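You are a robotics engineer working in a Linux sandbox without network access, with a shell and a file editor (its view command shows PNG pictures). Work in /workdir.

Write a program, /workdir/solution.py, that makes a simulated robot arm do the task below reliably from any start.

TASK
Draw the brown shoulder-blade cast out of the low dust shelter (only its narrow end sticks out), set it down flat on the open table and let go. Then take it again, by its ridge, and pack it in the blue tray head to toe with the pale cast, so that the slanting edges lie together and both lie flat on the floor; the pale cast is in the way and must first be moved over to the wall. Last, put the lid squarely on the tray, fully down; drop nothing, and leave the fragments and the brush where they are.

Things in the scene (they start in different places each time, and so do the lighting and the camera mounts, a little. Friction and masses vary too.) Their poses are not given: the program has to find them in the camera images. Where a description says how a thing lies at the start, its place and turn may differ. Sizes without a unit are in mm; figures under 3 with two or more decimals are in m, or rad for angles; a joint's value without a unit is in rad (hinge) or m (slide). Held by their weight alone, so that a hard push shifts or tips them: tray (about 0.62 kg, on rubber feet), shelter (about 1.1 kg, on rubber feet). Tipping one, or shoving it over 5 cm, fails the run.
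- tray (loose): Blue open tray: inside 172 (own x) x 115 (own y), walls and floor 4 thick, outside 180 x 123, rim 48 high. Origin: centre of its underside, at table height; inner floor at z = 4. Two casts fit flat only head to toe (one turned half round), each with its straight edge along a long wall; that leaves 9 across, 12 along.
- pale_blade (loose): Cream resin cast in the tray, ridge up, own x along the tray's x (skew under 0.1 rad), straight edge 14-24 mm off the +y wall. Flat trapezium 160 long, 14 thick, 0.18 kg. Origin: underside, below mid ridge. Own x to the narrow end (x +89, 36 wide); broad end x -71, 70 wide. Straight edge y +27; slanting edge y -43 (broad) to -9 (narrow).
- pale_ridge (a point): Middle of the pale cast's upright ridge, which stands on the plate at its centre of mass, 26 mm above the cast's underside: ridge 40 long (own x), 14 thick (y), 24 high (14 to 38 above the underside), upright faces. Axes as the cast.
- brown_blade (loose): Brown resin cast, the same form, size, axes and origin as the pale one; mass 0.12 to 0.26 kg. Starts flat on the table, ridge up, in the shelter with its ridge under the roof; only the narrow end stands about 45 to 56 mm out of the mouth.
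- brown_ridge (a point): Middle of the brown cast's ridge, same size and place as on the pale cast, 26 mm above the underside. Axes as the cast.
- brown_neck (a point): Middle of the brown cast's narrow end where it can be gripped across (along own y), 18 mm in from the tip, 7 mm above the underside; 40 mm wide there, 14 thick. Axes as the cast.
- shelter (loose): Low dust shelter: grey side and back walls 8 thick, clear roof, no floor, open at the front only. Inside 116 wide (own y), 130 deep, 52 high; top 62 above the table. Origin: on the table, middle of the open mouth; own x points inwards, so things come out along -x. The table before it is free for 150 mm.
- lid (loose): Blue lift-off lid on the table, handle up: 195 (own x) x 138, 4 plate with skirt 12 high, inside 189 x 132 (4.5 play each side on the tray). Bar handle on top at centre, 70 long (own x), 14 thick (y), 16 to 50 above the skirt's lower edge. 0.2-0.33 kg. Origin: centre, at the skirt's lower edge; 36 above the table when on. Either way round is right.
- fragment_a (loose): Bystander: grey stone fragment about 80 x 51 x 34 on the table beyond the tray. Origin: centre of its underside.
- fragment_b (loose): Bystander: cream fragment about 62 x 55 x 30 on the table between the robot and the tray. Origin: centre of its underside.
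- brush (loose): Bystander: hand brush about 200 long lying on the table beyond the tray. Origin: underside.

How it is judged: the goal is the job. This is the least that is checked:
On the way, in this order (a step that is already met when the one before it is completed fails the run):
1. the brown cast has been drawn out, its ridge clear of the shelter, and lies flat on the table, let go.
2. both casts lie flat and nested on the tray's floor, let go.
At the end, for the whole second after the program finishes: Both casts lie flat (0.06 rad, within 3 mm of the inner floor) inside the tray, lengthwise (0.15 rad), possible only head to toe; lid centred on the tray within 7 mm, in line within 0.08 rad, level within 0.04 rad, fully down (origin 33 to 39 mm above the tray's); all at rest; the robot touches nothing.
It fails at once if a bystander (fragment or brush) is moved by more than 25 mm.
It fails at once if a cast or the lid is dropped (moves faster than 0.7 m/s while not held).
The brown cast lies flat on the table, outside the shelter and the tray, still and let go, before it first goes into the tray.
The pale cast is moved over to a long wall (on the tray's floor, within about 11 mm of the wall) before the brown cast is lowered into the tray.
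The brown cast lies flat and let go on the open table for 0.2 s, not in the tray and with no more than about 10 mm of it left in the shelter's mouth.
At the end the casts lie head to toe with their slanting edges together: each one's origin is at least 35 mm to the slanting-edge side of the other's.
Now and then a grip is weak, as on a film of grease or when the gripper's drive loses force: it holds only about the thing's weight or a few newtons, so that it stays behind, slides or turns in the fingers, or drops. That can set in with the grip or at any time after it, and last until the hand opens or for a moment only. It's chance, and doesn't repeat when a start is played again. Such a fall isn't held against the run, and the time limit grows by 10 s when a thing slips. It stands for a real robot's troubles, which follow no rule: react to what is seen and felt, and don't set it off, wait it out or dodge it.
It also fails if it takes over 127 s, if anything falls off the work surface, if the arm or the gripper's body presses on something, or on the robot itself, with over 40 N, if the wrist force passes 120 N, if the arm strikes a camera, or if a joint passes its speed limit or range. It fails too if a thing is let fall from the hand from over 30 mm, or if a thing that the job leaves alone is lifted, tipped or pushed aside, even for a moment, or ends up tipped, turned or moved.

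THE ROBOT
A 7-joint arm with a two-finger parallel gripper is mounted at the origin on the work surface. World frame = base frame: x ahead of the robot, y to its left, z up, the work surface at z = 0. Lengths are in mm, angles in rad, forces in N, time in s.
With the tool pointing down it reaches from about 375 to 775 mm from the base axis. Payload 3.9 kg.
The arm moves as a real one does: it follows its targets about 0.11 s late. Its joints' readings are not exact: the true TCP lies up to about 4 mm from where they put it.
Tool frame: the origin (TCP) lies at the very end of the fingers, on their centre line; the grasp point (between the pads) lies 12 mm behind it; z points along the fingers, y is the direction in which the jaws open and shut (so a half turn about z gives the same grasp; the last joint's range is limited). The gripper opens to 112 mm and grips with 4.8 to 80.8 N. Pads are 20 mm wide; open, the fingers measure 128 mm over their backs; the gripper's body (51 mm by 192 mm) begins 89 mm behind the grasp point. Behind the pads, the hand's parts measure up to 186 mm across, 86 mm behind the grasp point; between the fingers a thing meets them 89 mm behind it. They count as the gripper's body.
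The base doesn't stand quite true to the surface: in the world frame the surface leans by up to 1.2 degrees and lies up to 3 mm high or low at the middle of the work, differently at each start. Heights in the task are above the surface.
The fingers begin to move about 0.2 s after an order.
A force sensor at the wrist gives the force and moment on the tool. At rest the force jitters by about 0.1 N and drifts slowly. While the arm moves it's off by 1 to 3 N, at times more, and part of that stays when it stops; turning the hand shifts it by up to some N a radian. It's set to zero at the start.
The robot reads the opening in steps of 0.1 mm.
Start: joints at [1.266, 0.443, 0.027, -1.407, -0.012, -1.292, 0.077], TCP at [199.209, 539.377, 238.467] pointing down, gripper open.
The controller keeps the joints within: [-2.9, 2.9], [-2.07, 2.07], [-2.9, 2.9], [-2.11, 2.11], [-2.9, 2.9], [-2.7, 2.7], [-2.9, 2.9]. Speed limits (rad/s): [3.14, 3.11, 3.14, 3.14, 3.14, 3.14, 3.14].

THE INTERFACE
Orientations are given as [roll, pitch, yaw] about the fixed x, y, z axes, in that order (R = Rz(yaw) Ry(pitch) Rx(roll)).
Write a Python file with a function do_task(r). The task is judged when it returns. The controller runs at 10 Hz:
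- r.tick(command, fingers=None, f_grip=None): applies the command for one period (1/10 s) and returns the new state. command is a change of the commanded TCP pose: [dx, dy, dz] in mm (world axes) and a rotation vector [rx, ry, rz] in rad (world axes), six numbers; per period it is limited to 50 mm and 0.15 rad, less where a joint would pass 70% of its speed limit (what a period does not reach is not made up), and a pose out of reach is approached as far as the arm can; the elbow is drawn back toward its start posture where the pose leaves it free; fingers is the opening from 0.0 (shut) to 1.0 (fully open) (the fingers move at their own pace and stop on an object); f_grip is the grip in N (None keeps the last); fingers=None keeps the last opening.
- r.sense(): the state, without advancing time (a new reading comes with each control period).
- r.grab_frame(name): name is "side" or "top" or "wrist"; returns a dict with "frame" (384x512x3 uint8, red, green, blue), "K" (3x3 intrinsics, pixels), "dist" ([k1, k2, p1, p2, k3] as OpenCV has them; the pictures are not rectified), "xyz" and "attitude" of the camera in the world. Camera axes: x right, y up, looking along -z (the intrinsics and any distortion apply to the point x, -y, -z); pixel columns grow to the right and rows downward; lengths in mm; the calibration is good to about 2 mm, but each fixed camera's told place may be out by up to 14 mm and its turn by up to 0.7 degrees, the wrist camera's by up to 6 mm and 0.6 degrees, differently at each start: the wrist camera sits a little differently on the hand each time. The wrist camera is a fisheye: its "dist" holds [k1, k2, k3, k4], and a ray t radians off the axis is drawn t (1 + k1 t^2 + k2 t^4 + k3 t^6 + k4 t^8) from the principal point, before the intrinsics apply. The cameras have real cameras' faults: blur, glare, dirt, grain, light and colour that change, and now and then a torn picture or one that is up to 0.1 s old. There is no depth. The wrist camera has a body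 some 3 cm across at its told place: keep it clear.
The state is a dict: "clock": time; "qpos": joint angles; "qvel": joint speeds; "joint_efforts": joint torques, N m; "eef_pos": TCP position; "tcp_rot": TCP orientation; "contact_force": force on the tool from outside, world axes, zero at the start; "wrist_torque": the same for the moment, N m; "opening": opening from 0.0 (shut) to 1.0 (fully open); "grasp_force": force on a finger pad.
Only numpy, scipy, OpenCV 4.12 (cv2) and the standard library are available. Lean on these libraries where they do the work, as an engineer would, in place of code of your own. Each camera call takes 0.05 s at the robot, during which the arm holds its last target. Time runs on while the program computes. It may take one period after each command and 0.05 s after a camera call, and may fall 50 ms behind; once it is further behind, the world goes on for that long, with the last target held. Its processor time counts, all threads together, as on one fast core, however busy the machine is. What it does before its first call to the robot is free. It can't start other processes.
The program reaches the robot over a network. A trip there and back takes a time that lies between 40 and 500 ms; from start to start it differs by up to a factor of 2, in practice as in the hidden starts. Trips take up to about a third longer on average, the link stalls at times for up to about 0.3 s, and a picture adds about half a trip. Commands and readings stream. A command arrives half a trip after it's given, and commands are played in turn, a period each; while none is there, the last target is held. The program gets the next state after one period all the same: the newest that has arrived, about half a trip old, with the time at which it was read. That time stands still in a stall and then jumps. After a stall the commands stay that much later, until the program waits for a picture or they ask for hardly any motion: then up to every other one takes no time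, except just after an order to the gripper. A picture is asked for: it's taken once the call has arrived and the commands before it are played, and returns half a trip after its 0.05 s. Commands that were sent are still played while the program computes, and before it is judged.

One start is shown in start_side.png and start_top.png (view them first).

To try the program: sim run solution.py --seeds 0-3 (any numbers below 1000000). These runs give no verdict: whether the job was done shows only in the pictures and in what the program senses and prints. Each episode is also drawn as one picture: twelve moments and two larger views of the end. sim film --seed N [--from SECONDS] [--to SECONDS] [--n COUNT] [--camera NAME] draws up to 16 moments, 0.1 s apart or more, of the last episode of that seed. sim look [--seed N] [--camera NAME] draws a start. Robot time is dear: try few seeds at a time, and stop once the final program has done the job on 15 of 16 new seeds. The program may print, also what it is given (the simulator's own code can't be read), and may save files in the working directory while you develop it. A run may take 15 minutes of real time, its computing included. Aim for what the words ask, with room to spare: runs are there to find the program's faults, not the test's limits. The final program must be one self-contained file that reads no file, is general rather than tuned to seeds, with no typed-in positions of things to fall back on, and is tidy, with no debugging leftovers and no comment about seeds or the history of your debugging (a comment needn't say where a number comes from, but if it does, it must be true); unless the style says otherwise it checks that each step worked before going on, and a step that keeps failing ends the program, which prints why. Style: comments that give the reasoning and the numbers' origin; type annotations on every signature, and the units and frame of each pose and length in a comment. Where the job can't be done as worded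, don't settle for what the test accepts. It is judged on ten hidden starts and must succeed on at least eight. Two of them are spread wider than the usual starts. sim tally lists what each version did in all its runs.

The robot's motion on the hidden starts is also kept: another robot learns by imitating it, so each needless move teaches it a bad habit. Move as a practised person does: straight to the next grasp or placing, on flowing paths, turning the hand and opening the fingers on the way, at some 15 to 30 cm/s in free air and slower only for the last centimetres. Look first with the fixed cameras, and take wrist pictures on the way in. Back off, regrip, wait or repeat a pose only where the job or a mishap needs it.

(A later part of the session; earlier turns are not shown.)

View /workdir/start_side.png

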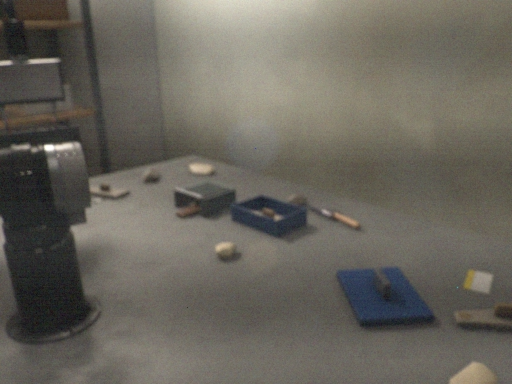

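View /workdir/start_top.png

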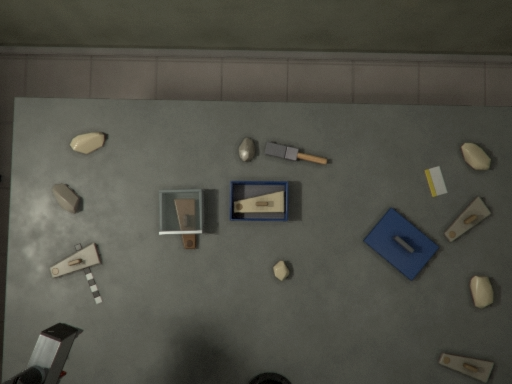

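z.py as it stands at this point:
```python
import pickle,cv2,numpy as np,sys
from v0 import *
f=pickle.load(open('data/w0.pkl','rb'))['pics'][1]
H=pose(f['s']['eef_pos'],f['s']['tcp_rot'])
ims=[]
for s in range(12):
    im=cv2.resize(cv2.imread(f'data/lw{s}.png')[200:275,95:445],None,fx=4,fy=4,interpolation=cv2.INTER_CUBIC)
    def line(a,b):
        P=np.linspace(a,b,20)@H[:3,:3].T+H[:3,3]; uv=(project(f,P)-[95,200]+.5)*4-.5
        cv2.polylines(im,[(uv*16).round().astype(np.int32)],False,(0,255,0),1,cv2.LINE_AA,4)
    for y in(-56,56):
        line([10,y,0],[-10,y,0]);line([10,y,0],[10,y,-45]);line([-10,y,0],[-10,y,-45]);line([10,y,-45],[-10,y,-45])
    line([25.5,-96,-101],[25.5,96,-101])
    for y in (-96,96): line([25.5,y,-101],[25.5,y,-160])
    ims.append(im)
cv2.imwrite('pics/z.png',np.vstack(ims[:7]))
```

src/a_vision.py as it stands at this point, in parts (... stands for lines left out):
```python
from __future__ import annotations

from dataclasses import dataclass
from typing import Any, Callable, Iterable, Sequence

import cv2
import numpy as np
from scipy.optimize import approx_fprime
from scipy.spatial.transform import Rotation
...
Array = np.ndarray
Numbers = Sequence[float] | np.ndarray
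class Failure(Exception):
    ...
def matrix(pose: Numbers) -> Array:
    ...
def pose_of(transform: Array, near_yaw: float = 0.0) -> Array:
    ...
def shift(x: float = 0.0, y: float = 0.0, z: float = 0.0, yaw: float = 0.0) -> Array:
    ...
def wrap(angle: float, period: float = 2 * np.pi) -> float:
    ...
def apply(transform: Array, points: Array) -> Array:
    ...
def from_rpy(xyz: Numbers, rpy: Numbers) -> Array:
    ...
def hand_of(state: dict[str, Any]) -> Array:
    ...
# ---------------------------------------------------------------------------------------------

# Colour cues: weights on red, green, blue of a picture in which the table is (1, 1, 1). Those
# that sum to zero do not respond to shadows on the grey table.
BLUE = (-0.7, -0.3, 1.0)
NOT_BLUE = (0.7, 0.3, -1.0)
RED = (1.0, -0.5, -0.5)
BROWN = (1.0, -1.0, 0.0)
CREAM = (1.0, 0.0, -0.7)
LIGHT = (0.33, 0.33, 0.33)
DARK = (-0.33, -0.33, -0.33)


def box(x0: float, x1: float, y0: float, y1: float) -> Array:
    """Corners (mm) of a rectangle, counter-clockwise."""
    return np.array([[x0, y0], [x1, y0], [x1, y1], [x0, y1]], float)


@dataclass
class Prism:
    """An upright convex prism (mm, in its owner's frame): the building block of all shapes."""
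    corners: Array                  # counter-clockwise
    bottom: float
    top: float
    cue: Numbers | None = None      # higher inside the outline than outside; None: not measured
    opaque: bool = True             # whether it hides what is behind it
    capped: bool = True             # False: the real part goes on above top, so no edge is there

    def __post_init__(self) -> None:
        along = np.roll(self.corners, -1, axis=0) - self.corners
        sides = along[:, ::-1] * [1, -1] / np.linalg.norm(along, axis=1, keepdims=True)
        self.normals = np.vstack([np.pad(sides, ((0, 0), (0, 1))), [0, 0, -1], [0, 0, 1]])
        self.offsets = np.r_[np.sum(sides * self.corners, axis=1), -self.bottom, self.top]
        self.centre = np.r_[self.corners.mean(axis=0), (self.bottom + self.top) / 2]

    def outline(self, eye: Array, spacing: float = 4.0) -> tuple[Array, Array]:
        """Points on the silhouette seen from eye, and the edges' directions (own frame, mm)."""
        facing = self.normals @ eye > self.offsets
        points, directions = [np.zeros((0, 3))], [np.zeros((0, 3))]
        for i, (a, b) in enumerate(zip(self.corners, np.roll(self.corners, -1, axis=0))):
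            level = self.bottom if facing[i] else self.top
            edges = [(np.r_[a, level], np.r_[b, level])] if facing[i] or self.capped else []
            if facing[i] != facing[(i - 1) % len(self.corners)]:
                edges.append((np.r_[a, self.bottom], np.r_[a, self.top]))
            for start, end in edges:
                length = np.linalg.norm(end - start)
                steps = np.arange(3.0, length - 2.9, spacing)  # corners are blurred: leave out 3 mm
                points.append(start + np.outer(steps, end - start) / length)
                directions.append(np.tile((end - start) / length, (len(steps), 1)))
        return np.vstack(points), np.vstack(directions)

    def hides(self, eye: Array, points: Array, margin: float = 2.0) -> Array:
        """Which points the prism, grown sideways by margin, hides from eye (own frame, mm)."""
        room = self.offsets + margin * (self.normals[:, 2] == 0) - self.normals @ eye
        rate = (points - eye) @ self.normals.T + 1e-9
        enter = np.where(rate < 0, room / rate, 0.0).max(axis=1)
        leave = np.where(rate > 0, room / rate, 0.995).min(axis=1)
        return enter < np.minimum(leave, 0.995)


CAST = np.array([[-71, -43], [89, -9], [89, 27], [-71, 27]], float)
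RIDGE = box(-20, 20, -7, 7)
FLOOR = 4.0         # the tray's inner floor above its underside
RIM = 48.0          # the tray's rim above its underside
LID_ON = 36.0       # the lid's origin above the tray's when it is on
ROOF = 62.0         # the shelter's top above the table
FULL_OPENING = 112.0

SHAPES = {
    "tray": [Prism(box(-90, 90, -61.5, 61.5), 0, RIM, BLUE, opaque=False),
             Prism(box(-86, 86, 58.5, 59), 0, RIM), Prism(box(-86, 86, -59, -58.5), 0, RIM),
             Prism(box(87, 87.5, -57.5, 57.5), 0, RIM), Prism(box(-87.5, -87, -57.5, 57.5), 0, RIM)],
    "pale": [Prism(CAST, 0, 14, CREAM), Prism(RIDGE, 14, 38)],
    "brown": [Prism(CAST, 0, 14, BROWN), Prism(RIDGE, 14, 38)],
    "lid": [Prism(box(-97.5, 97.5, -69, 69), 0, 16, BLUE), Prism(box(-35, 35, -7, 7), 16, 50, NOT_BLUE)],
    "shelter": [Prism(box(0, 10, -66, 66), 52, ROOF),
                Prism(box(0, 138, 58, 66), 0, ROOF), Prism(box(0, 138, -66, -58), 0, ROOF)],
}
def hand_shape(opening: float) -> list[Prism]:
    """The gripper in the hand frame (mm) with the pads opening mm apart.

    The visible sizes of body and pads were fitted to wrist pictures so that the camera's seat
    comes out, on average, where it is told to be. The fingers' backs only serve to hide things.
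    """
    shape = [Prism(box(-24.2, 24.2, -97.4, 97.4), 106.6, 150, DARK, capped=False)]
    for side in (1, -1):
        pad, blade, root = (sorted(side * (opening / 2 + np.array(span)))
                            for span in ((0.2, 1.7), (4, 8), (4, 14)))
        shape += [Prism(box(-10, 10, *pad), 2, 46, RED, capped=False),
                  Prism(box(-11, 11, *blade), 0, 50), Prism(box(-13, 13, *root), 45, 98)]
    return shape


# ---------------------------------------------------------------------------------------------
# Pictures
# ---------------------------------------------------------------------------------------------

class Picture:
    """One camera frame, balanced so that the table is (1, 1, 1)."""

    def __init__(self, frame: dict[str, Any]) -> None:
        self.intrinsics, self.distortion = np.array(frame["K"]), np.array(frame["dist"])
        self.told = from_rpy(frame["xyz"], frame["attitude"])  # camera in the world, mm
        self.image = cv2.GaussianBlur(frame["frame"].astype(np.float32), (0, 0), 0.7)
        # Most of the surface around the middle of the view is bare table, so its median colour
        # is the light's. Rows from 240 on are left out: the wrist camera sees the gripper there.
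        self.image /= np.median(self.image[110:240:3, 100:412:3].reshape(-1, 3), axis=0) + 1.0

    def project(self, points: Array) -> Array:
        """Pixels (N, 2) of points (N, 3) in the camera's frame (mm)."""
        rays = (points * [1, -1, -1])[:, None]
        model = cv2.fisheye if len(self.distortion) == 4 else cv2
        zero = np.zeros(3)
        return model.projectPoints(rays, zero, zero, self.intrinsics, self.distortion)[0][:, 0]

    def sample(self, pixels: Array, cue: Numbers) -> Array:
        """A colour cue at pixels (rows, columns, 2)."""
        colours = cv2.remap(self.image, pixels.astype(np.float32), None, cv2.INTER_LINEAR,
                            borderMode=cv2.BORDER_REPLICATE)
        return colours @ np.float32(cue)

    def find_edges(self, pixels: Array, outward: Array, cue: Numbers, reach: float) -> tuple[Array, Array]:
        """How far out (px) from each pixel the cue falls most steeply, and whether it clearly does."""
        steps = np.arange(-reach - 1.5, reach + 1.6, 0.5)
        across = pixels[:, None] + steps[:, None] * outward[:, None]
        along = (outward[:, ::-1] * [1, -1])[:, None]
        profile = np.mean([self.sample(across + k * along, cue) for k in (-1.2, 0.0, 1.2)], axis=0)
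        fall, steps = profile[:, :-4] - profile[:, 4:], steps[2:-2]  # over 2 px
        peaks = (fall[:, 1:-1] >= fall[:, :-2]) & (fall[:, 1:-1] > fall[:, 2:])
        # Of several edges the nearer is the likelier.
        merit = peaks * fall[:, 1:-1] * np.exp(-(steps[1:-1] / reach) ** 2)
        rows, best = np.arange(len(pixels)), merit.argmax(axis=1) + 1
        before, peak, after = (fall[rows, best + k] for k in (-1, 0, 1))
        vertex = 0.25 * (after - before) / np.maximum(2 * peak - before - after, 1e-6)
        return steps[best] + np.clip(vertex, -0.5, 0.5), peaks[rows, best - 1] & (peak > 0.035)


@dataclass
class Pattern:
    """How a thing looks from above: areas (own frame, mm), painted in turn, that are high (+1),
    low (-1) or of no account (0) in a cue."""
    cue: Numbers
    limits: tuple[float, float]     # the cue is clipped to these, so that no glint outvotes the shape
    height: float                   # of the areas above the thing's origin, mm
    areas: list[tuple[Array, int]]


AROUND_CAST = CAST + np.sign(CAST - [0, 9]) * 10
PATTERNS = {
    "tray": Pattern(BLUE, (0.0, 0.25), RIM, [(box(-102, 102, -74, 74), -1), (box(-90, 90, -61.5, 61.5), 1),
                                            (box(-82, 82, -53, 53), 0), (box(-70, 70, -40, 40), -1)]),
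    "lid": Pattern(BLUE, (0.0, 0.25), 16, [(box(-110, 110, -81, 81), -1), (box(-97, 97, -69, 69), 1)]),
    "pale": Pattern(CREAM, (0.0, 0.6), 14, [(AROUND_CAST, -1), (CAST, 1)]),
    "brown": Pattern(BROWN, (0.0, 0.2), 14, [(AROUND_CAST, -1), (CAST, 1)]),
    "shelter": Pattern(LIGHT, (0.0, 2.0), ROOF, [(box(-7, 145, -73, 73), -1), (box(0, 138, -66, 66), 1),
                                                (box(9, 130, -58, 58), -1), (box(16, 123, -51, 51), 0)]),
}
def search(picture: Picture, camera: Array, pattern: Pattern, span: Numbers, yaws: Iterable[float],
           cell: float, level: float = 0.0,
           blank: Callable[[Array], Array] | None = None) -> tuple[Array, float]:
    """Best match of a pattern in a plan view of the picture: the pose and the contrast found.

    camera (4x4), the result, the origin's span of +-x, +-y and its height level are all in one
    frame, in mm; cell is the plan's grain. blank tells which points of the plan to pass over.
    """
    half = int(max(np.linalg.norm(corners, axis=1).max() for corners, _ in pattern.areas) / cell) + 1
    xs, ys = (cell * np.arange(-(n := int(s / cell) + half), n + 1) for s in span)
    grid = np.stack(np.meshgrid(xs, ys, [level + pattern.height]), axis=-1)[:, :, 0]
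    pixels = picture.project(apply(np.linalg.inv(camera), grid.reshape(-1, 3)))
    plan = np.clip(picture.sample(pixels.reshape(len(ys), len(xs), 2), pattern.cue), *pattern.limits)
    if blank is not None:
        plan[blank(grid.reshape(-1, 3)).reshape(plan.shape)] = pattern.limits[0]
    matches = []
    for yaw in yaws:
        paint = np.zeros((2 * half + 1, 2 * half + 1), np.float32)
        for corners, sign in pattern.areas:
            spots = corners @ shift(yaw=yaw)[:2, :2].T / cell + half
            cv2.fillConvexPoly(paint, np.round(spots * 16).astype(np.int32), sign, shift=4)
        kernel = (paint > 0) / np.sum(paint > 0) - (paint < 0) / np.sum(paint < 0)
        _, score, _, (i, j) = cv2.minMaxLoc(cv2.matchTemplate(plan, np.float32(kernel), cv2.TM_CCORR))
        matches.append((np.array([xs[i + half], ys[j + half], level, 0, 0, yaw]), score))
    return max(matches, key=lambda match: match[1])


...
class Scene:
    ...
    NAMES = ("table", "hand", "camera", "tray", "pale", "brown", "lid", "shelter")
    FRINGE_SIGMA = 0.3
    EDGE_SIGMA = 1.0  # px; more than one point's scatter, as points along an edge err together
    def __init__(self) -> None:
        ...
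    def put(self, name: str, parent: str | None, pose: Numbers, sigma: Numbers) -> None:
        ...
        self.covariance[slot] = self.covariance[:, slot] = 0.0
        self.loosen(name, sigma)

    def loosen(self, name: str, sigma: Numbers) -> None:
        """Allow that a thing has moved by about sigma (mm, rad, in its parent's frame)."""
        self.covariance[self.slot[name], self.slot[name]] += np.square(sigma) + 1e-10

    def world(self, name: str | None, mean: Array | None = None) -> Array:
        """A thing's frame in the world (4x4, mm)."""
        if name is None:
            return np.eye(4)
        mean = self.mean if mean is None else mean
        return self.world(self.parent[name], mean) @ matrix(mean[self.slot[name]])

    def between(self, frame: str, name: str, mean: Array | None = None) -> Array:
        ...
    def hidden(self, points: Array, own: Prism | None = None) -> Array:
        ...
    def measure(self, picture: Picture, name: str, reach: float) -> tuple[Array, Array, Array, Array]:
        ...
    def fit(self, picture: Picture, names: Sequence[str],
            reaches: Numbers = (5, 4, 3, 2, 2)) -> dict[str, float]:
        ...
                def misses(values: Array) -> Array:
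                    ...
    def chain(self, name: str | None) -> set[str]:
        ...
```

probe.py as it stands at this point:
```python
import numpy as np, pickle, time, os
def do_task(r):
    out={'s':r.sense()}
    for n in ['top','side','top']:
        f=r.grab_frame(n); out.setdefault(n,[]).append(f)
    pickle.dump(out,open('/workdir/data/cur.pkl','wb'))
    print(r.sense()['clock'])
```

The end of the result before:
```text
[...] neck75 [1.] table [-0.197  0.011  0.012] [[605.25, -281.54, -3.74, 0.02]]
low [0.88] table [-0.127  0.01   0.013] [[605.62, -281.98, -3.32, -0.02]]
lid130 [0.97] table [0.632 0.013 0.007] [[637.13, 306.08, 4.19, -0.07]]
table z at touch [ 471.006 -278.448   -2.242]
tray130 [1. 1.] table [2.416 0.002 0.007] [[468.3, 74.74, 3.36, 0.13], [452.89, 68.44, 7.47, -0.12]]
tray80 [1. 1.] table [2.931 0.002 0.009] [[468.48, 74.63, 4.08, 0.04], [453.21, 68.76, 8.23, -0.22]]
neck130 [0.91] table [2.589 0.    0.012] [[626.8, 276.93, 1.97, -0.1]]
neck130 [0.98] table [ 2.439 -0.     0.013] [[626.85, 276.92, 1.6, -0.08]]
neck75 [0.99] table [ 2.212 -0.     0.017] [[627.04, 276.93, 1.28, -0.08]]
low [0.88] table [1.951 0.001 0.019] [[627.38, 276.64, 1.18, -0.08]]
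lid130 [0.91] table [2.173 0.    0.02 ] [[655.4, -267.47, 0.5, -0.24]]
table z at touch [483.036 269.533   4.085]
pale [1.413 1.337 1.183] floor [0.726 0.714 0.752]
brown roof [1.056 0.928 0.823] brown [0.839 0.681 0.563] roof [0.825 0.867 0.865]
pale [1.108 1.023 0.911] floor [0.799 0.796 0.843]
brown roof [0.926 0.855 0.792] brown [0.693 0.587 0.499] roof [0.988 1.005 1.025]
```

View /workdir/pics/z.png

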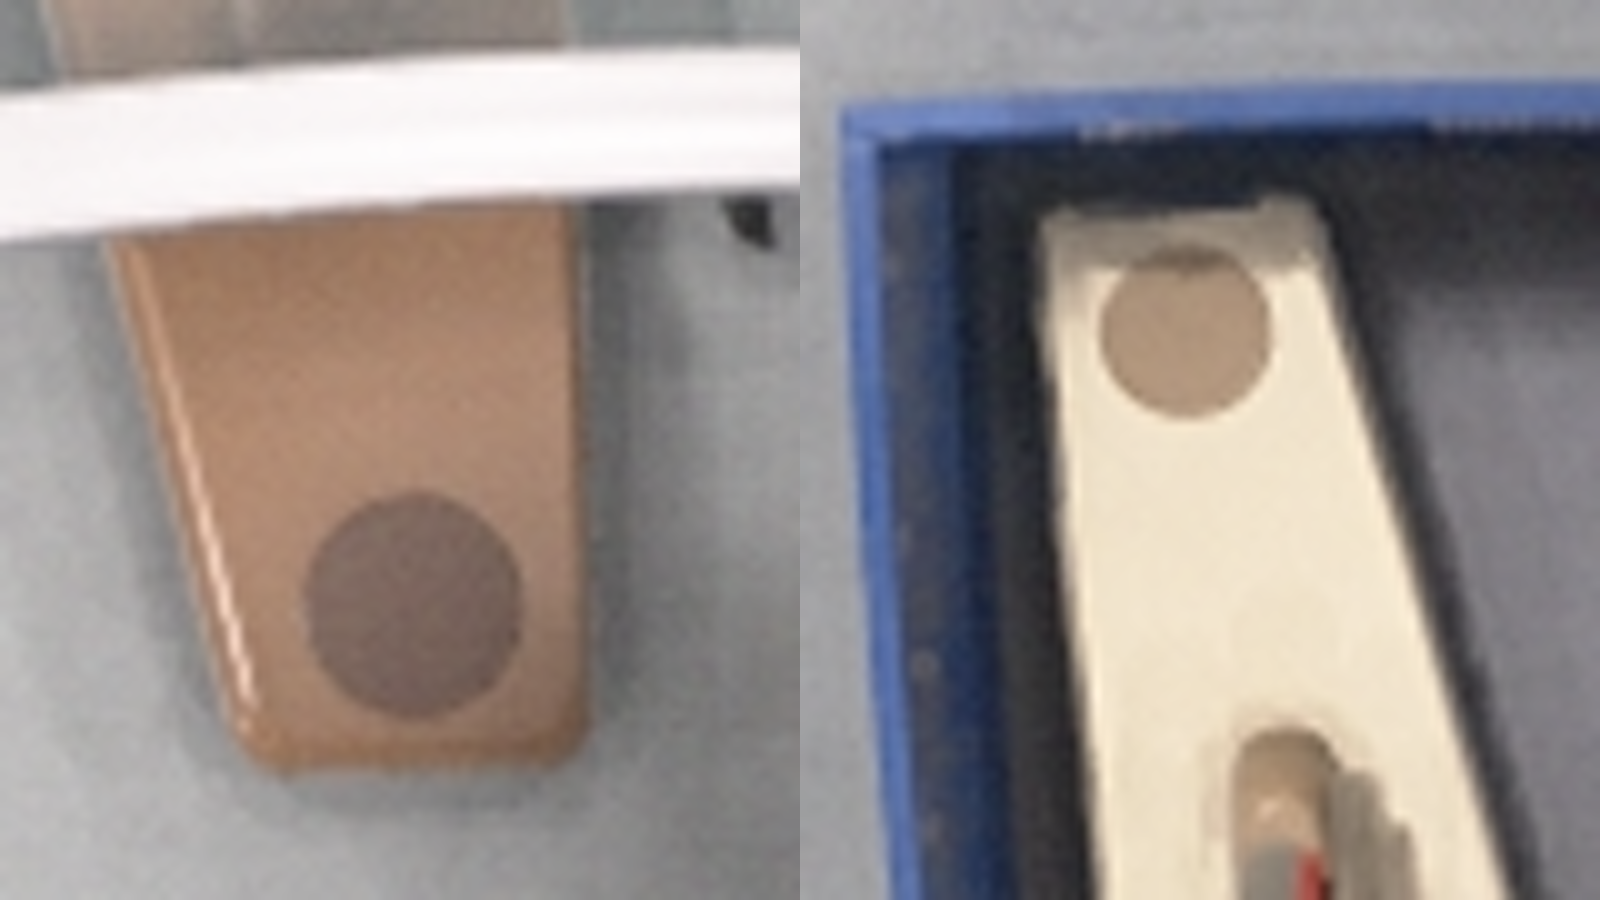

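```bash
cd /workdir; cat > src/0_head.py <<'E'
"""Pack two shoulder-blade casts head to toe in a tray and put the lid on.

Order of work: move the pale cast to its wall, draw the brown cast out of the shelter and let it
go, take it by the ridge and pack it, put the lid on. The pale cast comes first so that the hand
visits the shelter only once.

The top camera finds everything to within about 25 mm. One wrist picture on the way in to each
grasp or placing refines that to about 1 mm, by fitting the things' known outlines. Each step is
checked in a picture taken as the fingers let go, and repeated if it did not work.

Lengths are in mm, angles in rad, forces in N, times in s. A pose is [x, y, z, tilt_x, tilt_y,
yaw] in a stated frame: a turn by yaw about z, then a tilt by the rotation vector (tilt_x,
tilt_y, 0). The things' frames are those of the task. The hand frame is the tool frame turned
half round its x axis: origin at the TCP, z up the fingers, x towards the wrist camera, y along
the jaws' travel. The table frame lies in the work surface, nearly parallel to the world frame.
"""
E
python3 - <<'E'
s=open('src/a_vision.py').read()
s=s.replace("BROWN = (1.0, -1.0, 0.0)\n","")
s=s.replace('''RIDGE = box(-20, 20, -7, 7)
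''','''# The plate's edges are rounded by about 3 mm and fall off into shade, so its silhouette is that
# of a slab from z = 3 to 11, about 0.6 mm inside the outline (fitted to wrist pictures).
CAST_SEEN = CAST + 0.6 * np.array([[1, 1.2], [-1, 0.8], [-1, -1], [1, -1]])
RIDGE = box(-20, 20, -7, 7)
''')
s=s.replace("Prism(CAST, 0, 14, CREAM)","Prism(CAST_SEEN, 3, 11, CREAM)").replace("Prism(CAST, 0, 14, BROWN)","Prism(CAST_SEEN, 3, 11, RED)")
s=s.replace('Pattern(BROWN, (0.0, 0.2)','Pattern(RED, (0.0, 0.3)').replace("(0.0, 0.25)","(0.0, 0.35)")
s=s.replace('''    plan = np.clip(picture.sample(pixels.reshape(len(ys), len(xs), 2), pattern.cue), *pattern.limits)
''','''    pixels = pixels.reshape(len(ys), len(xs), 2)
    plan = picture.sample(pixels, pattern.cue)
    if abs(sum(pattern.cue)) < 1e-6:
        # A hue counts for as much in shade as in light; the 0.15 keeps down the grain in the dark.
        plan /= picture.sample(pixels, LIGHT) + 0.15
    plan = np.clip(plan, *pattern.limits)
''')
open('src/a_vision.py','w').write(s)
E
cat > src/b_arm.py <<'E'


# ---------------------------------------------------------------------------------------------
# Moving the arm
# ---------------------------------------------------------------------------------------------

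PERIOD = 0.1
TRAVEL = 270.0      # mm/s in free air
BRISK = 170.0       # mm/s close above things
NEAR = 80.0         # mm/s for the last centimetres to a grasp
TURN_RATE = 1.2     # rad/s; the controller allows 1.5
WRIST_RANGE = 2.75  # rad of yaw either side of the arm's bearing; the last joint allows 2.9


@dataclass
class Leg:
    """One straight part of a path."""
    pose: Array                     # where it ends: hand in the world, mm and rad
    speed: float                    # mm/s
    opening: float | None = None    # mm, ordered as the leg begins


class Arm:
    """Streams smooth paths to the robot and keeps track of the commanded pose."""

    def __init__(self, robot: Any) -> None:
        self.robot = robot
        self.state = robot.sense()
        self.pose = pose_of(hand_of(self.state))    # commanded: hand in the world, mm and rad
        self.lifts: list[float] = []                # upward force on the tool, N, every period

    @property
    def opening(self) -> float:
        """The gap between the pads as last read, mm."""
        return self.state["opening"] * FULL_OPENING

    def step(self, pose: Array | None = None, opening: float | None = None,
             grip: float | None = None) -> None:
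        """One period: command a pose (hand in the world; None holds), opening (mm) and grip (N)."""
        pose = self.pose if pose is None else pose
        turn = Rotation.from_matrix(matrix(pose)[:3, :3] @ matrix(self.pose)[:3, :3].T).as_rotvec()
        fingers = None if opening is None else opening / FULL_OPENING
        self.state = self.robot.tick(np.r_[pose[:3] - self.pose[:3], turn], fingers, grip)
        self.pose = np.array(pose)
        self.lifts.append(float(self.state["contact_force"][2]))

    def hold(self, periods: int) -> None:
        """Stand still."""
        for _ in range(periods):
            self.step()

    def move(self, *legs: Leg, stop: Callable[[], bool] | None = None) -> bool:
        """Follow the legs in one flowing motion. False if stop() cut it short."""
        steps, orders, start = [], {}, self.pose
        for leg in legs:
            change = leg.pose - start
            seconds = max(np.linalg.norm(change[:3]) / leg.speed, np.linalg.norm(change[3:]) / TURN_RATE)
            count = max(1, round(seconds / PERIOD + 0.3))
            orders[len(steps)] = leg.opening
            steps += [change / count] * count
            start = leg.pose
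        # Averaging the velocity over half a second eases in and out and rounds the corners; at
        # these speeds a corner begins 15 mm early and is cut by under 10 mm.
        weights = np.hanning(7)[1:-1]
        steps = np.stack([np.convolve(column, weights / weights.sum()) for column in np.transpose(steps)], 1)
        for i, pose in enumerate(self.pose + np.cumsum(steps, axis=0)):
            self.step(pose, orders.get(i))
            if stop is not None and stop():
                return False
        return True

    def pressed(self, force: float) -> Callable[[], bool]:
        """A test for more than force (N) pushing the tool up, counted from now: the sensor's
        zero wanders by several N as the hand turns."""
        zero = float(np.median(self.lifts[-4:]))
        return lambda: self.lifts[-1] - zero > force

    def ease_off(self, opening: float | None = None) -> None:
        """Stop pressing: command the height that the hand has really reached."""
        pose = self.pose.copy()
        pose[2] = max(pose[2], self.state["eef_pos"][2])
        self.step(pose, opening)

    def aim(self, hand: Array) -> Array:
        """The pose of a hand frame (4x4, world, mm), its yaw taken within the wrist's range."""
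        return pose_of(hand, bearing(hand))


def bearing(frame: Array) -> float:
    """Direction (rad) from the robot's base to a frame (4x4, world). With the hand pointing down
    the last joint stands at about the hand's bearing less its yaw."""
    return float(np.arctan2(frame[1, 3], frame[0, 3]))


def raised(pose: Array, height: float) -> Array:
    """A pose (world, mm) moved straight up by height (mm)."""
    return pose + [0, 0, height, 0, 0, 0]
E
cat > src/c_job.py <<'E'


# ---------------------------------------------------------------------------------------------
# The job
# ---------------------------------------------------------------------------------------------

# Grasps: the hand frame in the thing's frame (mm). The fingertips stay 5 to 6 mm off the plate
# below them, several times the error in height.
GRASPS = {"pale": shift(z=19), "brown": shift(z=19), "lid": shift(z=22)}
# At the neck the jaws lie midway between the two edges, which differ by atan(34 / 160) = 0.21, and
# the camera faces the shelter. The fingertips are 3.5 mm off the table.
NECK = shift(71, 7, 3.5, np.pi + 0.105)
BAR, NECK_WIDTH = 14.0, 42.0            # mm between the pads on a ridge or handle, and on the neck
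BAR_OPENING, NECK_OPENING = 31.0, 64.0  # mm; the backs of the fingers then clear a wall 27 mm off a ridge
GRIP = 30.0         # N; ten times the heaviest weight, yet a thing that jams slides in the pads
HALF_TURN = shift(yaw=np.pi)

# The pale cast's place in the tray (mm): 1.5 off the long wall, and its broad end 3 off the end
# wall, which draws its slanting edge back and leaves more room beside it.
PALE_PLACE = shift(-86 + 3 + 71, 57.5 - 1.5 - 27, FLOOR)
CARRY = 74.0        # mm from the table to a carried thing's underside: clears the shelter's 62
SKIM = 2.5          # mm that a cast is lifted to be moved along without scraping
MIDDLE = 575.0      # mm ahead of the base: the middle of the arm's reach, and the table frame's origin
TRIES = 4

# How well a pose is known beforehand (mm, rad): [x, y, z, tilt_x, tilt_y, yaw].
LYING = (5, 5, 0.3, 0.001, 0.001, 0.05)     # flat on the table or the tray's floor
NUDGED = (2, 2, 0, 0, 0, 0.015)             # since it was last seen
HELD = (4, 0.4, 4, 0.01, 0.08, 0.01)        # it can slide and pivot only in the pads' plane
RELEASED = (3, 3, 3, 0.04, 0.04, 0.04)      # not taken to be lying flat, as that is to be checked
FALLEN = (15, 15, 20, 0.3, 0.3, 0.15)
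READING = (0.5, 0.5, 0.6, 0.002, 0.002, 0.002)  # the joints' error, from one picture to the next


def tilt(pose: Array) -> float:
    """How far a pose leans in its frame, rad."""
    return float(np.hypot(pose[3], pose[4]))


def footprint(cast: Array) -> Array:
    """A cast's corners (4, 3; mm) in the frame that its transform (4x4) is given in."""
    return apply(cast, np.pad(CAST, ((0, 0), (0, 1))))


class Job:
    """The steps of the task. Each returns None when done, or else what went wrong."""

    def __init__(self, robot: Any) -> None:
        self.robot, self.scene = robot, Scene()
        self.top = Picture(robot.grab_frame("top"))
        self.first = Picture(robot.grab_frame("wrist"))
        self.arm = Arm(robot)
        # The camera's told seat in the hand frame (4x4, mm), taken while the arm is at rest.
        self.seat = np.linalg.inv(hand_of(self.arm.state)) @ self.first.told
        self.lost: set[str] = set()     # things that got away and have to be looked for

    def run(self) -> None:
        """Do the whole job."""
        self.scene.put("table", None, [MIDDLE, 0, 0, 0, 0, 0], (0, 0, 2, 0.01, 0.01, 0))
        self.repeat("calibrating the wrist camera", self.calibrate)
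        self.repeat("finding the things", self.survey)
        self.repeat("finding the pale cast", self.find_pale)
        self.repeat("moving the pale cast to the wall", self.move_pale)
        self.repeat("drawing the brown cast out", self.draw_brown)
        self.repeat("packing the brown cast", self.pack_brown)
        self.repeat("putting the lid on", self.close_lid)
        self.arm.move(Leg(raised(self.arm.pose, 80), BRISK))

    def repeat(self, title: str, step: Callable[[int], str | None]) -> None:
        """Try a step until it works; give up after TRIES."""
        for attempt in range(TRIES):
            trouble = step(attempt)
            print(f"{self.arm.state['clock']:5.1f} s  {title}: {trouble or 'done'}")
            if trouble is None:
                return
        raise Failure(f"{title} failed {TRIES} times; last: {trouble}")

    # ----- seeing

    def load(self, picture: Picture) -> Picture:
        """Put the hand into the scene as it stood when a wrist picture was taken."""
        self.scene.put("hand", None, pose_of(picture.told @ np.linalg.inv(self.seat)), READING)
        self.scene.shapes["hand"] = hand_shape(self.arm.opening)
        return picture

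    def snap(self) -> Picture:
        """A wrist picture, once the arm, which runs 0.11 s late, has come to rest."""
        self.arm.hold(1)
        picture = Picture(self.robot.grab_frame("wrist"))
        self.arm.state = self.robot.sense()
        return self.load(picture)

    def locate(self, picture: Picture, name: str, span: Numbers, turn: float, step: float = 0.04) -> float:
        """Move a thing to where its pattern matches best, within +-span (mm, its own x and y)
        and +-turn (rad) of where it is thought to be. Returns the contrast found."""
        scene = self.scene
        yaws = step * np.arange(-round(turn / step), round(turn / step) + 1)
        found, contrast = search(picture, scene.between(name, "camera"), PATTERNS[name], span, yaws, 2.0,
                                 blank=self.behind_hand(name))
        scene.mean[scene.slot[name]] = pose_of(scene.between(scene.parent[name], name) @ matrix(found))
        return contrast

    def behind_hand(self, frame: str) -> Callable[[Array], Array]:
        """A test for points (mm, in the named frame) that the gripper hides from its camera."""
        to_hand, eye = self.scene.between("hand", frame), self.scene.between("hand", "camera")[:3, 3]
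        return lambda points: np.any(
            [prism.hides(eye, apply(to_hand, points)) for prism in self.scene.shapes["hand"]], axis=0)

    def look(self, names: Sequence[str], seek: str | None = None, span: float = 0.0) -> bool:
        """Update the named things from a wrist picture, first searching +-span (mm) for seek.
        A picture they do not fit, a torn one say, is discarded and taken once more."""
        before = copy.deepcopy(self.scene)
        for _ in range(2):
            self.picture = self.snap()
            if seek is not None:
                self.locate(self.picture, seek, (span, span), 0.16)
            if min(self.scene.fit(self.picture, names).values()) > 0.5:
                return True
            self.scene = copy.deepcopy(before)
        return False

    def calibrate(self, attempt: int) -> str | None:
        """Find how the camera really sits, from the gripper's own outline in its picture."""
        picture = self.snap() if attempt else self.load(self.first)
        self.scene.put("camera", "hand", pose_of(self.seat), (3, 3, 3, 0.005, 0.005, 0.005))
        # 6 mm of error at the body's edge, 100 mm from the camera, is 12 px.
        support = self.scene.fit(picture, ["hand"], (16, 14, 10, 6, 3, 2, 2))["hand"]
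        return None if support > 0.75 else "the gripper's outline was not found"

    def survey(self, attempt: int) -> str | None:
        """Find tray, lid and brown cast in the top picture."""
        picture = Picture(self.robot.grab_frame("top")) if attempt else self.top
        camera = np.linalg.inv(self.scene.world("table")) @ picture.told
        taken: list[Array] = []

        def passed_over(points: Array) -> Array:
            # The thing to be found is within reach (775 mm, plus its own size) and not in the tray.
            out = np.hypot(points[:, 0] + MIDDLE, points[:, 1]) > 900
            for frame in taken:
                out |= np.all(np.abs(apply(frame, points)[:, :2]) < (98, 70), axis=1)
            return out

        for name, period, step in (("lid", np.pi, 0.07), ("tray", np.pi, 0.06), ("brown", 2 * np.pi, 0.08)):
            pose, contrast = search(picture, camera, PATTERNS[name], (300, 620), np.arange(0, period, step),
                                    4.0, blank=passed_over)
            if contrast < 0.05:
                return f"no {name} in the top picture"
            self.scene.put(name, "table", pose, LYING)
            taken.append(np.linalg.inv(matrix(pose)))
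        # Which way round the tray's x points is set by the pale cast's narrow end.
        camera = np.linalg.inv(self.scene.world("tray")) @ picture.told
        yaws = np.add.outer([0, np.pi], np.arange(-0.12, 0.13, 0.06)).ravel()
        pale, contrast = search(picture, camera, PATTERNS["pale"], (24, 36), yaws, 3.0, FLOOR)
        if contrast < 0.1:
            return "no pale cast in the tray"
        turn = HALF_TURN if pale[5] > np.pi / 2 else np.eye(4)
        self.scene.put("tray", "table", pose_of(self.scene.between("table", "tray") @ turn), LYING)
        self.scene.put("pale", "tray", pose_of(turn @ matrix(pale)), LYING)
        return None

    def find_pale(self, attempt: int) -> str | None:
        """Go to the tray and measure it and the pale cast."""
        rough = self.scene.between("table", "tray")
        self.hover(self.grasp("pale", PALE_PLACE), BAR_OPENING, clear=False)
        if not self.look(["tray", "pale"], "tray", 40):
            return "the tray and the cast in it were not recognised"
        # The top camera is out by about the same everywhere.
        error = (self.scene.between("table", "tray") - rough)[:2, 3]
        for name in ("brown", "lid"):
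            self.scene.mean[self.scene.slot[name][:2]] += error
        return None

    def recover(self, name: str) -> bool:
        """Look from above for a thing that got away. It may lie anywhere near, and may lean on
        the tray, so the outline is fitted from several first guesses and the best one kept."""
        scene = self.scene
        centre = shift(*scene.between("table", name)[:2, 3])
        hand = scene.world("table") @ centre @ shift(yaw=self.arm.pose[5]) @ shift(-45, 0, 150)
        self.arm.move(Leg(raised(self.arm.pose, 40), BRISK, BAR_OPENING), Leg(self.arm.aim(hand), BRISK))
        self.arm.hold(1)
        picture = self.snap()
        blank, parent = self.behind_hand("table"), scene.parent.pop(name)
        camera, fits = np.linalg.inv(centre) @ scene.between("table", "camera"), []
        for level in (0.0, 24.0, 48.0):
            found, _ = search(picture, camera, PATTERNS[name], (130, 130),
                              np.arange(0, np.pi if name == "lid" else 2 * np.pi, 0.1), 4.0, level,
                              lambda points: blank(apply(centre, points)))
            leans = [(0, 0)] if level != 24.0 else [(0.3, 0), (-0.3, 0), (0, 0.3), (0, -0.3)]
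            for lean in leans:
                trial = copy.deepcopy(scene)
                guess = centre @ matrix(found) @ matrix([0, 0, 0, *lean, 0])
                trial.put(name, "table", pose_of(guess), FALLEN)
                fits.append((trial.fit(picture, [name], (12, 10, 8, 6, 4, 3, 2, 2))[name], trial))
        support, best = max(fits, key=lambda fit: fit[0])
        if support < 0.55:
            scene.parent[name] = parent
            return False
        self.scene = best
        self.lost.discard(name)
        pose = pose_of(best.between("table", name))
        if abs(pose[2]) < 6 and tilt(pose) < 0.1:
            best.put(name, "table", pose * [1, 1, 0, 0, 0, 1], LYING)
        return True

    # ----- handling

    def grasp(self, name: str, place: Array) -> Array:
        """The hand frame (4x4, world, mm) for taking a thing that is to go to place (tray frame):
        of the two ways round, the one that needs less turning and stays in the wrist's range."""
        def turning(way: Array) -> float:
            frames = [self.scene.world(name) @ way, self.scene.world("tray") @ place @ way]
            yaws = [self.arm.aim(frame)[5] for frame in frames]
            if name == "lid":   # either way round is right, so it goes on at the hand's present yaw
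                yaws[1] = self.lid_yaw
            beyond = sum(max(0.0, abs(yaw - bearing(frame)) - WRIST_RANGE) for yaw, frame in zip(yaws, frames))
            return abs(yaws[0] - self.arm.pose[5]) + abs(yaws[1] - yaws[0]) + 100 * beyond
        return self.scene.world(name) @ min((GRASPS[name], GRASPS[name] @ HALF_TURN), key=turning)

    def height(self, pose: Array) -> float:
        """How high a pose (world, mm) lies above the table, mm."""
        return float(apply(np.linalg.inv(self.scene.world("table")), pose[:3])[2])

    def hover(self, grasp: Array, opening: float, clear: bool = True) -> None:
        """Go to look at a grasp (4x4, world, mm) from 90 mm above it and 25 mm behind, where the
        gripper's body hides none of the thing. clear: first draw the fingers up out of where they are."""
        target = self.arm.aim(grasp @ shift(-25, 0, 90))
        rise = 85 - self.height(self.arm.pose)
        legs = [Leg(raised(self.arm.pose, max(rise, 40)), BRISK)] if clear and rise > 0 else []
        self.arm.move(*legs, Leg(target, TRAVEL, opening))

    def take(self, name: str, grasp: Array, width: float, *via: Leg) -> str | None:
        """Go down on a grasp (4x4, world, mm), by way of via if given, and grip something that
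        should be width (mm) across."""
        arm, scene = self.arm, self.scene
        legs = via or (Leg(arm.aim(grasp @ shift(z=42)), BRISK),)
        if not arm.move(*legs, Leg(arm.aim(grasp), NEAR), stop=arm.pressed(10)):
            arm.ease_off()
            return "the fingers met something on the way down"
        arm.step(opening=0.0, grip=GRIP)
        for _ in range(18):     # order, 0.2 s of delay, closing and the reading's way back
            before = arm.opening
            arm.step()
            if arm.state["grasp_force"] > 0.6 * GRIP and abs(arm.opening - before) < 0.3:
                break
        if abs(arm.opening - width) > 5 or arm.state["grasp_force"] < 0.6 * GRIP:
            trouble = f"poor grip: {arm.state['grasp_force']:.0f} N across {arm.opening:.0f} mm"
            arm.step(opening=width + 17)
            arm.hold(3)
            return trouble
        self.gripped = arm.opening
        scene.put(name, "hand", pose_of(np.linalg.inv(matrix(arm.pose)) @ scene.world(name)), HELD)
        return None

    def slipped(self) -> bool:
        """Whether the fingers have shut further, as they do when the thing has left them."""
        return self.arm.opening < self.gripped - 5

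    def lose(self, name: str) -> str:
        """Note that a thing has left the hand, at about the place where that was read."""
        fell = hand_of(self.arm.state) @ self.scene.between("hand", name)
        pose = pose_of(np.linalg.inv(self.scene.world("table")) @ fell)
        self.scene.put(name, "table", pose * [1, 1, 0, 0, 0, 1], FALLEN)
        self.lost.add(name)
        self.arm.ease_off()
        return "it slipped out of the fingers"

    def holding_at(self, name: str, frame: Array) -> Array:
        """The hand's pose (world, mm) that brings the held thing to frame (4x4, world, mm)."""
        return self.arm.aim(frame @ self.scene.between(name, "hand"))

    def set_down(self, *legs: Leg) -> bool:
        """Follow the legs, which end where the held thing should touch down, and feel it do so.

        The arm is stiff (10 to 20 N/mm, measured) and a force is answered some 0.6 s late, so
        the legs do nearly all the way and what is left is crept at 2 mm/s. False if it slipped
        or met something early.
        """
        arm = self.arm
        jammed = arm.pressed(10)
        if arm.move(*legs, stop=lambda: jammed() or self.slipped()):
            touched = arm.pressed(3)
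            for _ in range(25):
                if jammed() or touched() or self.slipped():
                    break
                arm.step(raised(arm.pose, -0.2))
        return not self.slipped() and arm.state["eef_pos"][2] - legs[-1].pose[2] < 5

    def let_go(self, name: str, parent: str, opening: float) -> None:
        """Open the fingers to opening (mm); the thing then belongs to parent's frame."""
        placed = hand_of(self.arm.state) @ self.scene.between("hand", name)
        self.arm.ease_off(opening)
        self.arm.hold(2)    # the fingers start 0.2 s after the order
        self.scene.put(name, parent, pose_of(np.linalg.inv(self.scene.world(parent)) @ placed), RELEASED)

    def lies_flat(self, name: str, level: float) -> bool:
        """Whether a thing was seen level and at level (mm) in its parent's frame; if so that is
        taken as known from now on. Resting on an edge would show as 6 mm or 0.06 rad or more."""
        pose = self.scene.mean[self.scene.slot[name]]
        if abs(pose[2] - level) > 4 or tilt(pose) > 0.05:
            return False
        self.scene.constrain(self.scene.slot[name][2:5], (level, 0, 0), LYING[2:5])
        return True

    def fetch(self, name: str, place: Array) -> str | None:
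        """Go to a thing, look at it and take it by its ridge or handle."""
        if name in self.lost and not self.recover(name):
            return "it was not found again"
        self.hover(self.grasp(name, place), BAR_OPENING)
        self.scene.loosen(name, NUDGED)
        if not self.look([name], name, 30):
            self.lost.add(name)
            return "it was not where it was expected"
        return self.take(name, self.grasp(name, place), BAR)

    def carry(self, name: str, over: Array, back: Numbers = (0, 0)) -> bool:
        """Lift the held thing and bring it to over (4x4, world, mm). On the way up it first
        moves by back (world x, y; mm). False if it slipped out."""
        arm = self.arm
        underside = self.height(pose_of(matrix(arm.pose) @ self.scene.between("hand", name)))
        loose = raised(arm.pose, 25) + [*back, 0, 0, 0, 0]
        aloft = raised(loose, max(CARRY + 10 - underside - 25, 15))
        return arm.move(Leg(loose, NEAR), Leg(aloft, BRISK), Leg(self.holding_at(name, over), TRAVEL),
                        stop=self.slipped)

    # ----- the steps

    def brown_place(self) -> tuple[Array, float]:
        """The brown cast's place (4x4, tray frame, mm) midway between the far wall and the pale
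        cast as it lies, and the room (mm) that leaves across."""
        x = 86 - 5 - 71     # broad end 5 mm off its end wall, narrow end 7 mm off the other
        (x0, y0, _), (x1, y1, _) = footprint(self.scene.between("tray", "pale"))[:2]
        slant = footprint(shift(x, yaw=np.pi))[:2]
        touching = np.min(y0 + (slant[:, 0] - x0) * (y1 - y0) / (x1 - x0) - slant[:, 1])
        at_wall = -57.5 + 27
        return shift(x, (touching + at_wall) / 2, FLOOR, np.pi), float(touching - at_wall)

    def move_pale(self, attempt: int) -> str | None:
        """Slide the pale cast over to the wall along its straight edge."""
        arm = self.arm
        trouble = self.fetch("pale", PALE_PLACE) if attempt else self.take("pale", self.grasp("pale", PALE_PLACE), BAR)
        if trouble:
            return trouble
        down = self.holding_at("pale", self.scene.world("tray") @ PALE_PLACE)
        self.set_down(Leg(raised(arm.pose, SKIM), 25), Leg(raised(down, SKIM), 40), Leg(down, 10))
        self.let_go("pale", "tray", BAR_OPENING)
        self.scene.loosen("tray", NUDGED)
        if not self.look(["tray", "pale"]) or not self.lies_flat("pale", FLOOR):
            return "it was not seen lying flat"
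        gap = 57.5 - footprint(self.scene.between("tray", "pale"))[2:, 1].min()
        if gap > 5 or self.brown_place()[1] < 6:
            return f"it is still {gap:.0f} mm off the wall"
        return None

    def clearance(self) -> float:
        """How far (mm) the brown cast's innermost corner lies outside the shelter's mouth."""
        return float(-footprint(self.scene.between("shelter", "brown"))[:, 0].max())

    def draw_brown(self, attempt: int) -> str | None:
        """Take the brown cast by its neck, draw it straight out of the shelter and let it go."""
        arm = self.arm
        if "brown" in self.lost and not self.recover("brown"):
            return "it was not found again"
        self.hover(self.scene.world("brown") @ NECK, NECK_OPENING)
        self.scene.loosen("brown", NUDGED)
        if not self.look(["brown"], "brown", 30):
            self.lost.add("brown")
            return "it was not where it was expected"
        if "shelter" not in self.scene.parent:
            # The tip, at x = 89, stands about 50 mm out; the plate's middle is at y = -8.
            mouth = self.scene.between("table", "brown") @ shift(89 - 50, -8, 0, np.pi)
            self.scene.put("shelter", "table", pose_of(mouth), np.zeros(6))
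            if self.locate(self.picture, "shelter", (14, 36), 0.3, 0.02) < 0.02:
                del self.scene.parent["shelter"]
                return "the shelter was not recognised"
        if self.clearance() > -3:
            return None
        # The table is free for 150 mm and the cast is 160 long: draw it only 4 mm beyond the mouth.
        out = -self.scene.world("shelter")[:3, 0] * (4 - self.clearance())
        if trouble := self.take("brown", self.scene.world("brown") @ NECK, NECK_WIDTH):
            return trouble
        down = arm.pose + [*out, 0, 0, 0]
        self.set_down(Leg(raised(arm.pose, SKIM), 25), Leg(raised(down, SKIM), 130), Leg(down, 10))
        if self.slipped():
            return self.lose("brown")
        self.let_go("brown", "table", NECK_OPENING - 8)
        if not self.look(["brown"], "brown", 24) or not self.lies_flat("brown", 0.0):
            self.lost.add("brown")
            return "it was not seen lying flat"
        return None if self.clearance() > -3 else f"{-self.clearance():.0f} mm of it are still inside"

    def nested(self) -> bool:
        """Whether the brown cast lies flat on the tray's floor, head to toe with the pale one."""
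        pose = pose_of(self.scene.between("tray", "brown"), np.pi)
        inside = np.all(np.abs(footprint(matrix(pose))[:, :2]) < (86 + 3, 57.5 + 3))
        return bool(inside and abs(pose[5] - np.pi) < 0.1 and abs(pose[2] - FLOOR) < 4 and tilt(pose) < 0.05)

    def pack_brown(self, attempt: int) -> str | None:
        """Take the brown cast by its ridge and lower it into the tray beside the pale one."""
        arm = self.arm
        place = self.brown_place()[0]
        if attempt:
            trouble = self.fetch("brown", place)
        else:
            # From the neck the fingers hop along the plate, 14 mm thick, and come down astride the ridge.
            grasp = self.grasp("brown", place)
            trouble = self.take("brown", grasp, BAR, Leg(raised(arm.pose, 32), NEAR),
                                Leg(arm.aim(grasp @ shift(z=22)), BRISK, BAR_OPENING))
        if trouble:
            return trouble
        # Backing off to 12 mm from the mouth while rising keeps the broad end from under the roof.
        back = -self.scene.world("shelter")[:2, 0] * (0 if attempt > 9 else max(0.0, 12 - self.was_clear))
        if not self.carry("brown", self.scene.world("tray") @ shift(z=68 - FLOOR) @ place, back):
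            return self.lose("brown")
        for _ in range(2):
            self.scene.loosen("tray", NUDGED)
            self.scene.loosen("brown", HELD)
            seen = self.look(["tray", "brown"])
            if self.slipped():
                return self.lose("brown")
            if not seen:
                raise Failure("the brown cast in the hand, or the tray below it, was not recognised")
            down = self.holding_at("brown", self.scene.world("tray") @ place)
            # Were the cast to slip now, the fingers would shut and run on into the top of its
            # ridge, 19 mm above the grasp, until the news arrives: at 14 mm/s that is under 9 mm.
            if self.set_down(Leg(raised(down, 54), 60), Leg(raised(down, 36), 60), Leg(raised(down, 25), 30),
                             Leg(down, 14)):
                break
            if self.slipped():
                return self.lose("brown")
            arm.ease_off()
            arm.move(Leg(raised(down, 64), NEAR))
        else:
            raise Failure("the brown cast keeps catching on its way into the tray")
        self.let_go("brown", "tray", BAR_OPENING)
        self.scene.loosen("tray", NUDGED)
        self.scene.loosen("pale", NUDGED)
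        if not self.look(["tray", "pale", "brown"]) or not self.nested():
            self.lost.add("brown")
            return "it was not seen lying flat beside the pale cast"
        return None

    def close_lid(self, attempt: int) -> str | None:
        """Take the lid by its handle and lower it on to the tray."""
        arm = self.arm
        if not attempt:
            self.lid_yaw = arm.pose[5]
        if trouble := self.fetch("lid", shift(z=LID_ON)):
            return trouble
        ways = [self.scene.world("tray") @ shift(z=LID_ON, yaw=yaw) for yaw in (0, np.pi)]
        seat = min(ways, key=lambda way: abs(self.holding_at("lid", way)[5] - self.lid_yaw))
        if not self.carry("lid", seat @ shift(z=28)):
            return self.lose("lid")
        for _ in range(2):
            self.scene.loosen("lid", HELD)
            seen = self.look(["lid"])
            if self.slipped():
                return self.lose("lid")
            if not seen:
                raise Failure("the lid in the hand was not recognised")
            down = self.holding_at("lid", seat)
            if self.set_down(Leg(raised(down, 20), 50), Leg(raised(down, 14), 30), Leg(down, 14)):
                break
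            if self.slipped():
                return self.lose("lid")
            arm.ease_off()
            arm.move(Leg(raised(down, 28), NEAR))
        else:
            raise Failure("the lid keeps catching on the tray's rim")
        self.let_go("lid", "tray", BAR_OPENING)
        if not self.look(["lid"]) or not self.lies_flat("lid", LID_ON):
            self.lost.add("lid")
            return "it was not seen fully down"
        return None


def do_task(r: Any) -> None:
    """Entry point: do the job with the robot r, or print why it had to stop."""
    try:
        Job(r).run()
    except Failure as failure:
        print(f"Stopped: {failure}")
E
python3 - <<'E'
s=open('src/a_vision.py').read()
s=s.replace("from dataclasses import","import copy\nfrom dataclasses import")
s=s.replace('''    def world(self''','''    def constrain(self, entries: Array, values: Numbers, sigma: Numbers) -> None:
        """Kalman update with the knowledge that some entries are values +- sigma (mm, rad)."""
        spread = self.covariance[np.ix_(entries, entries)] + np.diag(np.square(sigma))
        gain = self.covariance[:, entries] @ np.linalg.inv(spread)
        self.mean = self.mean + gain @ (values - self.mean[entries])
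        self.covariance = self.covariance - gain @ self.covariance[entries]

    def world(self''',1)
open('src/a_vision.py','w').write(s)
s=open('src/c_job.py').read()
s=s.replace("        place = self.brown_place()[0]\n        if attempt:","        place = self.brown_place()[0]\n        self.was_clear = self.clearance()\n        if attempt:")
open('src/c_job.py','w').write(s)
E
cat > src/hook.py <<'E'

# ---- development harness (not part of the solution)
import pickle as _pk, os as _os, json as _js
np.set_printoptions(precision=3,suppress=True,linewidth=200)
_REC={'fits':[],'log':[],'frames':[]}
_CFG=_js.load(open('/workdir/fault.json')) if _os.path.exists('/workdir/fault.json') else {}
class _R:
    def __init__(s,r): s.r=r; s.job=None; s.fault=None; s.grips=0; s.n=0
    def sense(s): return s.r.sense()
    def grab_frame(s,n):
        f=s.r.grab_frame(n); _REC['frames'].append(f); return f
    def tick(s,c,fi=None,g=None):
        if fi==0.0: s.grips+=1; s.n=0; s.closed=True
        elif fi is not None: s.closed=False
        s.n+=1
        for F in _CFG.get('faults',[]):
            if F['grip']==s.grips and s.closed and s.job:
                if 'trig' not in F:
                    p=s.job.arm.pose; t=s.job.scene.world('tray')[:3,3]
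                    if eval(F['when'],dict(n=s.n,z=p[2]-t[2],d=np.hypot(*(p[:2]-t[:2])))): F['trig']=s.n; print('FAULT at',p)
                if 'trig' in F:
                    k=s.n-F['trig']
                    if k==0: fi=F.get('open',.2)
                    if k==F.get('len',3): fi=0.0
        st=s.r.tick(c,fi,g); _REC['log'].append((s.job.arm.pose.copy() if s.job else None,fi,st)); return st
_init=Picture.__init__
def _pi(self,f): _init(self,f); self.idx=len(_REC['frames'])-1
Picture.__init__=_pi
_fit=Scene.fit
def _f(self,pic,names,*a):
    pre=(self.mean.copy(),self.covariance.copy()); sup=_fit(self,pic,names,*a)
    _REC['fits'].append(dict(idx=pic.idx,names=names,sup=sup,pre=pre,mean=self.mean.copy(),parent=dict(self.parent),opening=_JOB[0].arm.opening,t=_JOB[0].arm.state['clock']))
    if _CFG.get('v',1): print('   fit',' '.join(f"{n}:{sup[n]:.2f} {self.mean[self.slot['camera' if n=='hand' else n]]}" for n in names),'tbl',self.mean[2:5])
    return sup
Scene.fit=_f
_sd=Job.set_down
def _s(self,*legs):
    ok=_sd(self,*legs); a=self.arm
    print('   set_down',ok,'read-target',a.state['eef_pos']-legs[-1].pose[:3],'cmd',round(a.pose[2]-legs[-1].pose[2],1),'F',np.round(a.lifts[-6:],1),'gap',round(a.opening,1),'grip',round(a.state['grasp_force'],1)); return ok
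Job.set_down=_s
_JOB=[None]
def do_task(r):
    R=_R(r)
    try:
        j=Job(R); R.job=j; _JOB[0]=j; j.run()
    except Failure as e: print('Stopped:',e)
    finally:
        _pk.dump(_REC,open('/workdir/data/cur.pkl','wb'))
E
cat > go.sh <<'E'
#!/bin/bash
cd /workdir; cat src/0_head.py src/a_vision.py src/b_arm.py src/c_job.py > solution.py; cat solution.py src/hook.py > devrun.py
for s in "$@"; do sim run devrun.py --seeds $s; mv data/cur.pkl data/r$s.pkl; done
E
chmod +x go.sh; time ./go.sh 0
```

```text
seed 0: ran (29.3 s, 0.58 s of it while the program computed)
  peaks (forces smoothed over 0.04 s; joint_speed as a share of its limit): {'wrist_N': 22.39, 'joint_speed': 0.23}
  printed:
       fit hand:0.97 [ 75.574  14.182 189.43   -0.004   0.239  -1.576] tbl [0. 0. 0.]
      0.9 s  calibrating the wrist camera: done
      0.9 s  finding the things: done
       fit tray:1.00 [-96.203  58.967   0.036  -0.      0.      1.272] pale:1.00 [-11.299  14.308   4.     -0.      0.      0.043] tbl [ 1.591 -0.     0.005]
      4.4 s  finding the pale cast: done
       set_down True read-target [14.212 -3.444 -0.04 ] cmd 0.8 F [-0.2 -0.1  2.8  6.3 10.4 13.6] gap 13.8 grip 30.0
       fit tray:0.99 [-95.744  59.044   0.036  -0.      0.      1.272] pale:1.00 [-10.801  14.635   3.165   0.      0.016   0.037] tbl [1.586 0.002 0.005]
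      7.8 s  moving the pale cast to the wall: it is still 18 mm off the wall
       fit pale:1.00 [-11.04   15.059   3.969  -0.      0.      0.044] tbl [1.631 0.001 0.004]
       set_down True read-target [13.616 -3.167  0.08 ] cmd 2.1 F [ 6.5  7.6  9.4 10.3 10.2 17.1] gap 13.8 grip 30.0
       fit tray:1.00 [-95.697  58.854   0.034  -0.      0.      1.271] pale:0.46 [-12.925  16.063   4.027  -0.002  -0.003   0.007] tbl [1.514 0.001 0.004]
       fit tray:1.00 [-95.741  58.859   0.035  -0.      0.      1.27 ] pale:0.46 [-12.787  15.379   4.042  -0.001  -0.003   0.024] tbl [1.539 0.001 0.005]
     13.9 s  moving the pale cast to the wall: it was not seen lying flat
       fit pale:1.00 [-12.788  25.061   2.68   -0.005   0.007   0.004] tbl [1.838 0.001 0.005]
       set_down True read-target [-0.058  0.035 -3.901] cmd -5.0 F [2.7 2.7 3.  2.6 2.8 2.9] gap 13.8 grip 30.0
       fit tray:1.00 [-95.771  58.917   0.038  -0.      0.      1.271] pale:0.96 [-11.872  27.953  -1.426   0.005   0.007   0.001] tbl [1.699 0.002 0.005]
     22.0 s  moving the pale cast to the wall: it was not seen lying flat
       fit pale:0.96 [-12.881  28.264   0.416   0.01    0.036  -0.004] tbl [1.856 0.002 0.007]
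       set_down True read-target [ 0.946 -0.577 -3.413] cmd 0.9 F [ 3.2  3.2  3.   4.2  7.1 20. ] gap 13.8 grip 30.0
       fit tray:1.00 [-95.874  58.904   0.039   0.      0.      1.272] pale:0.98 [-11.766  28.571  -0.813   0.015   0.038   0.002] tbl [1.746 0.003 0.007]
     27.8 s  moving the pale cast to the wall: it was not seen lying flat
    Stopped: moving the pale cast to the wall failed 4 times; last: it was not seen lying flat
seed 0 drawn, picture: /workdir/pics/film_27_0.png
1 run

real	0m17.099s
user	0m0.035s
sys	0m0.004s
```

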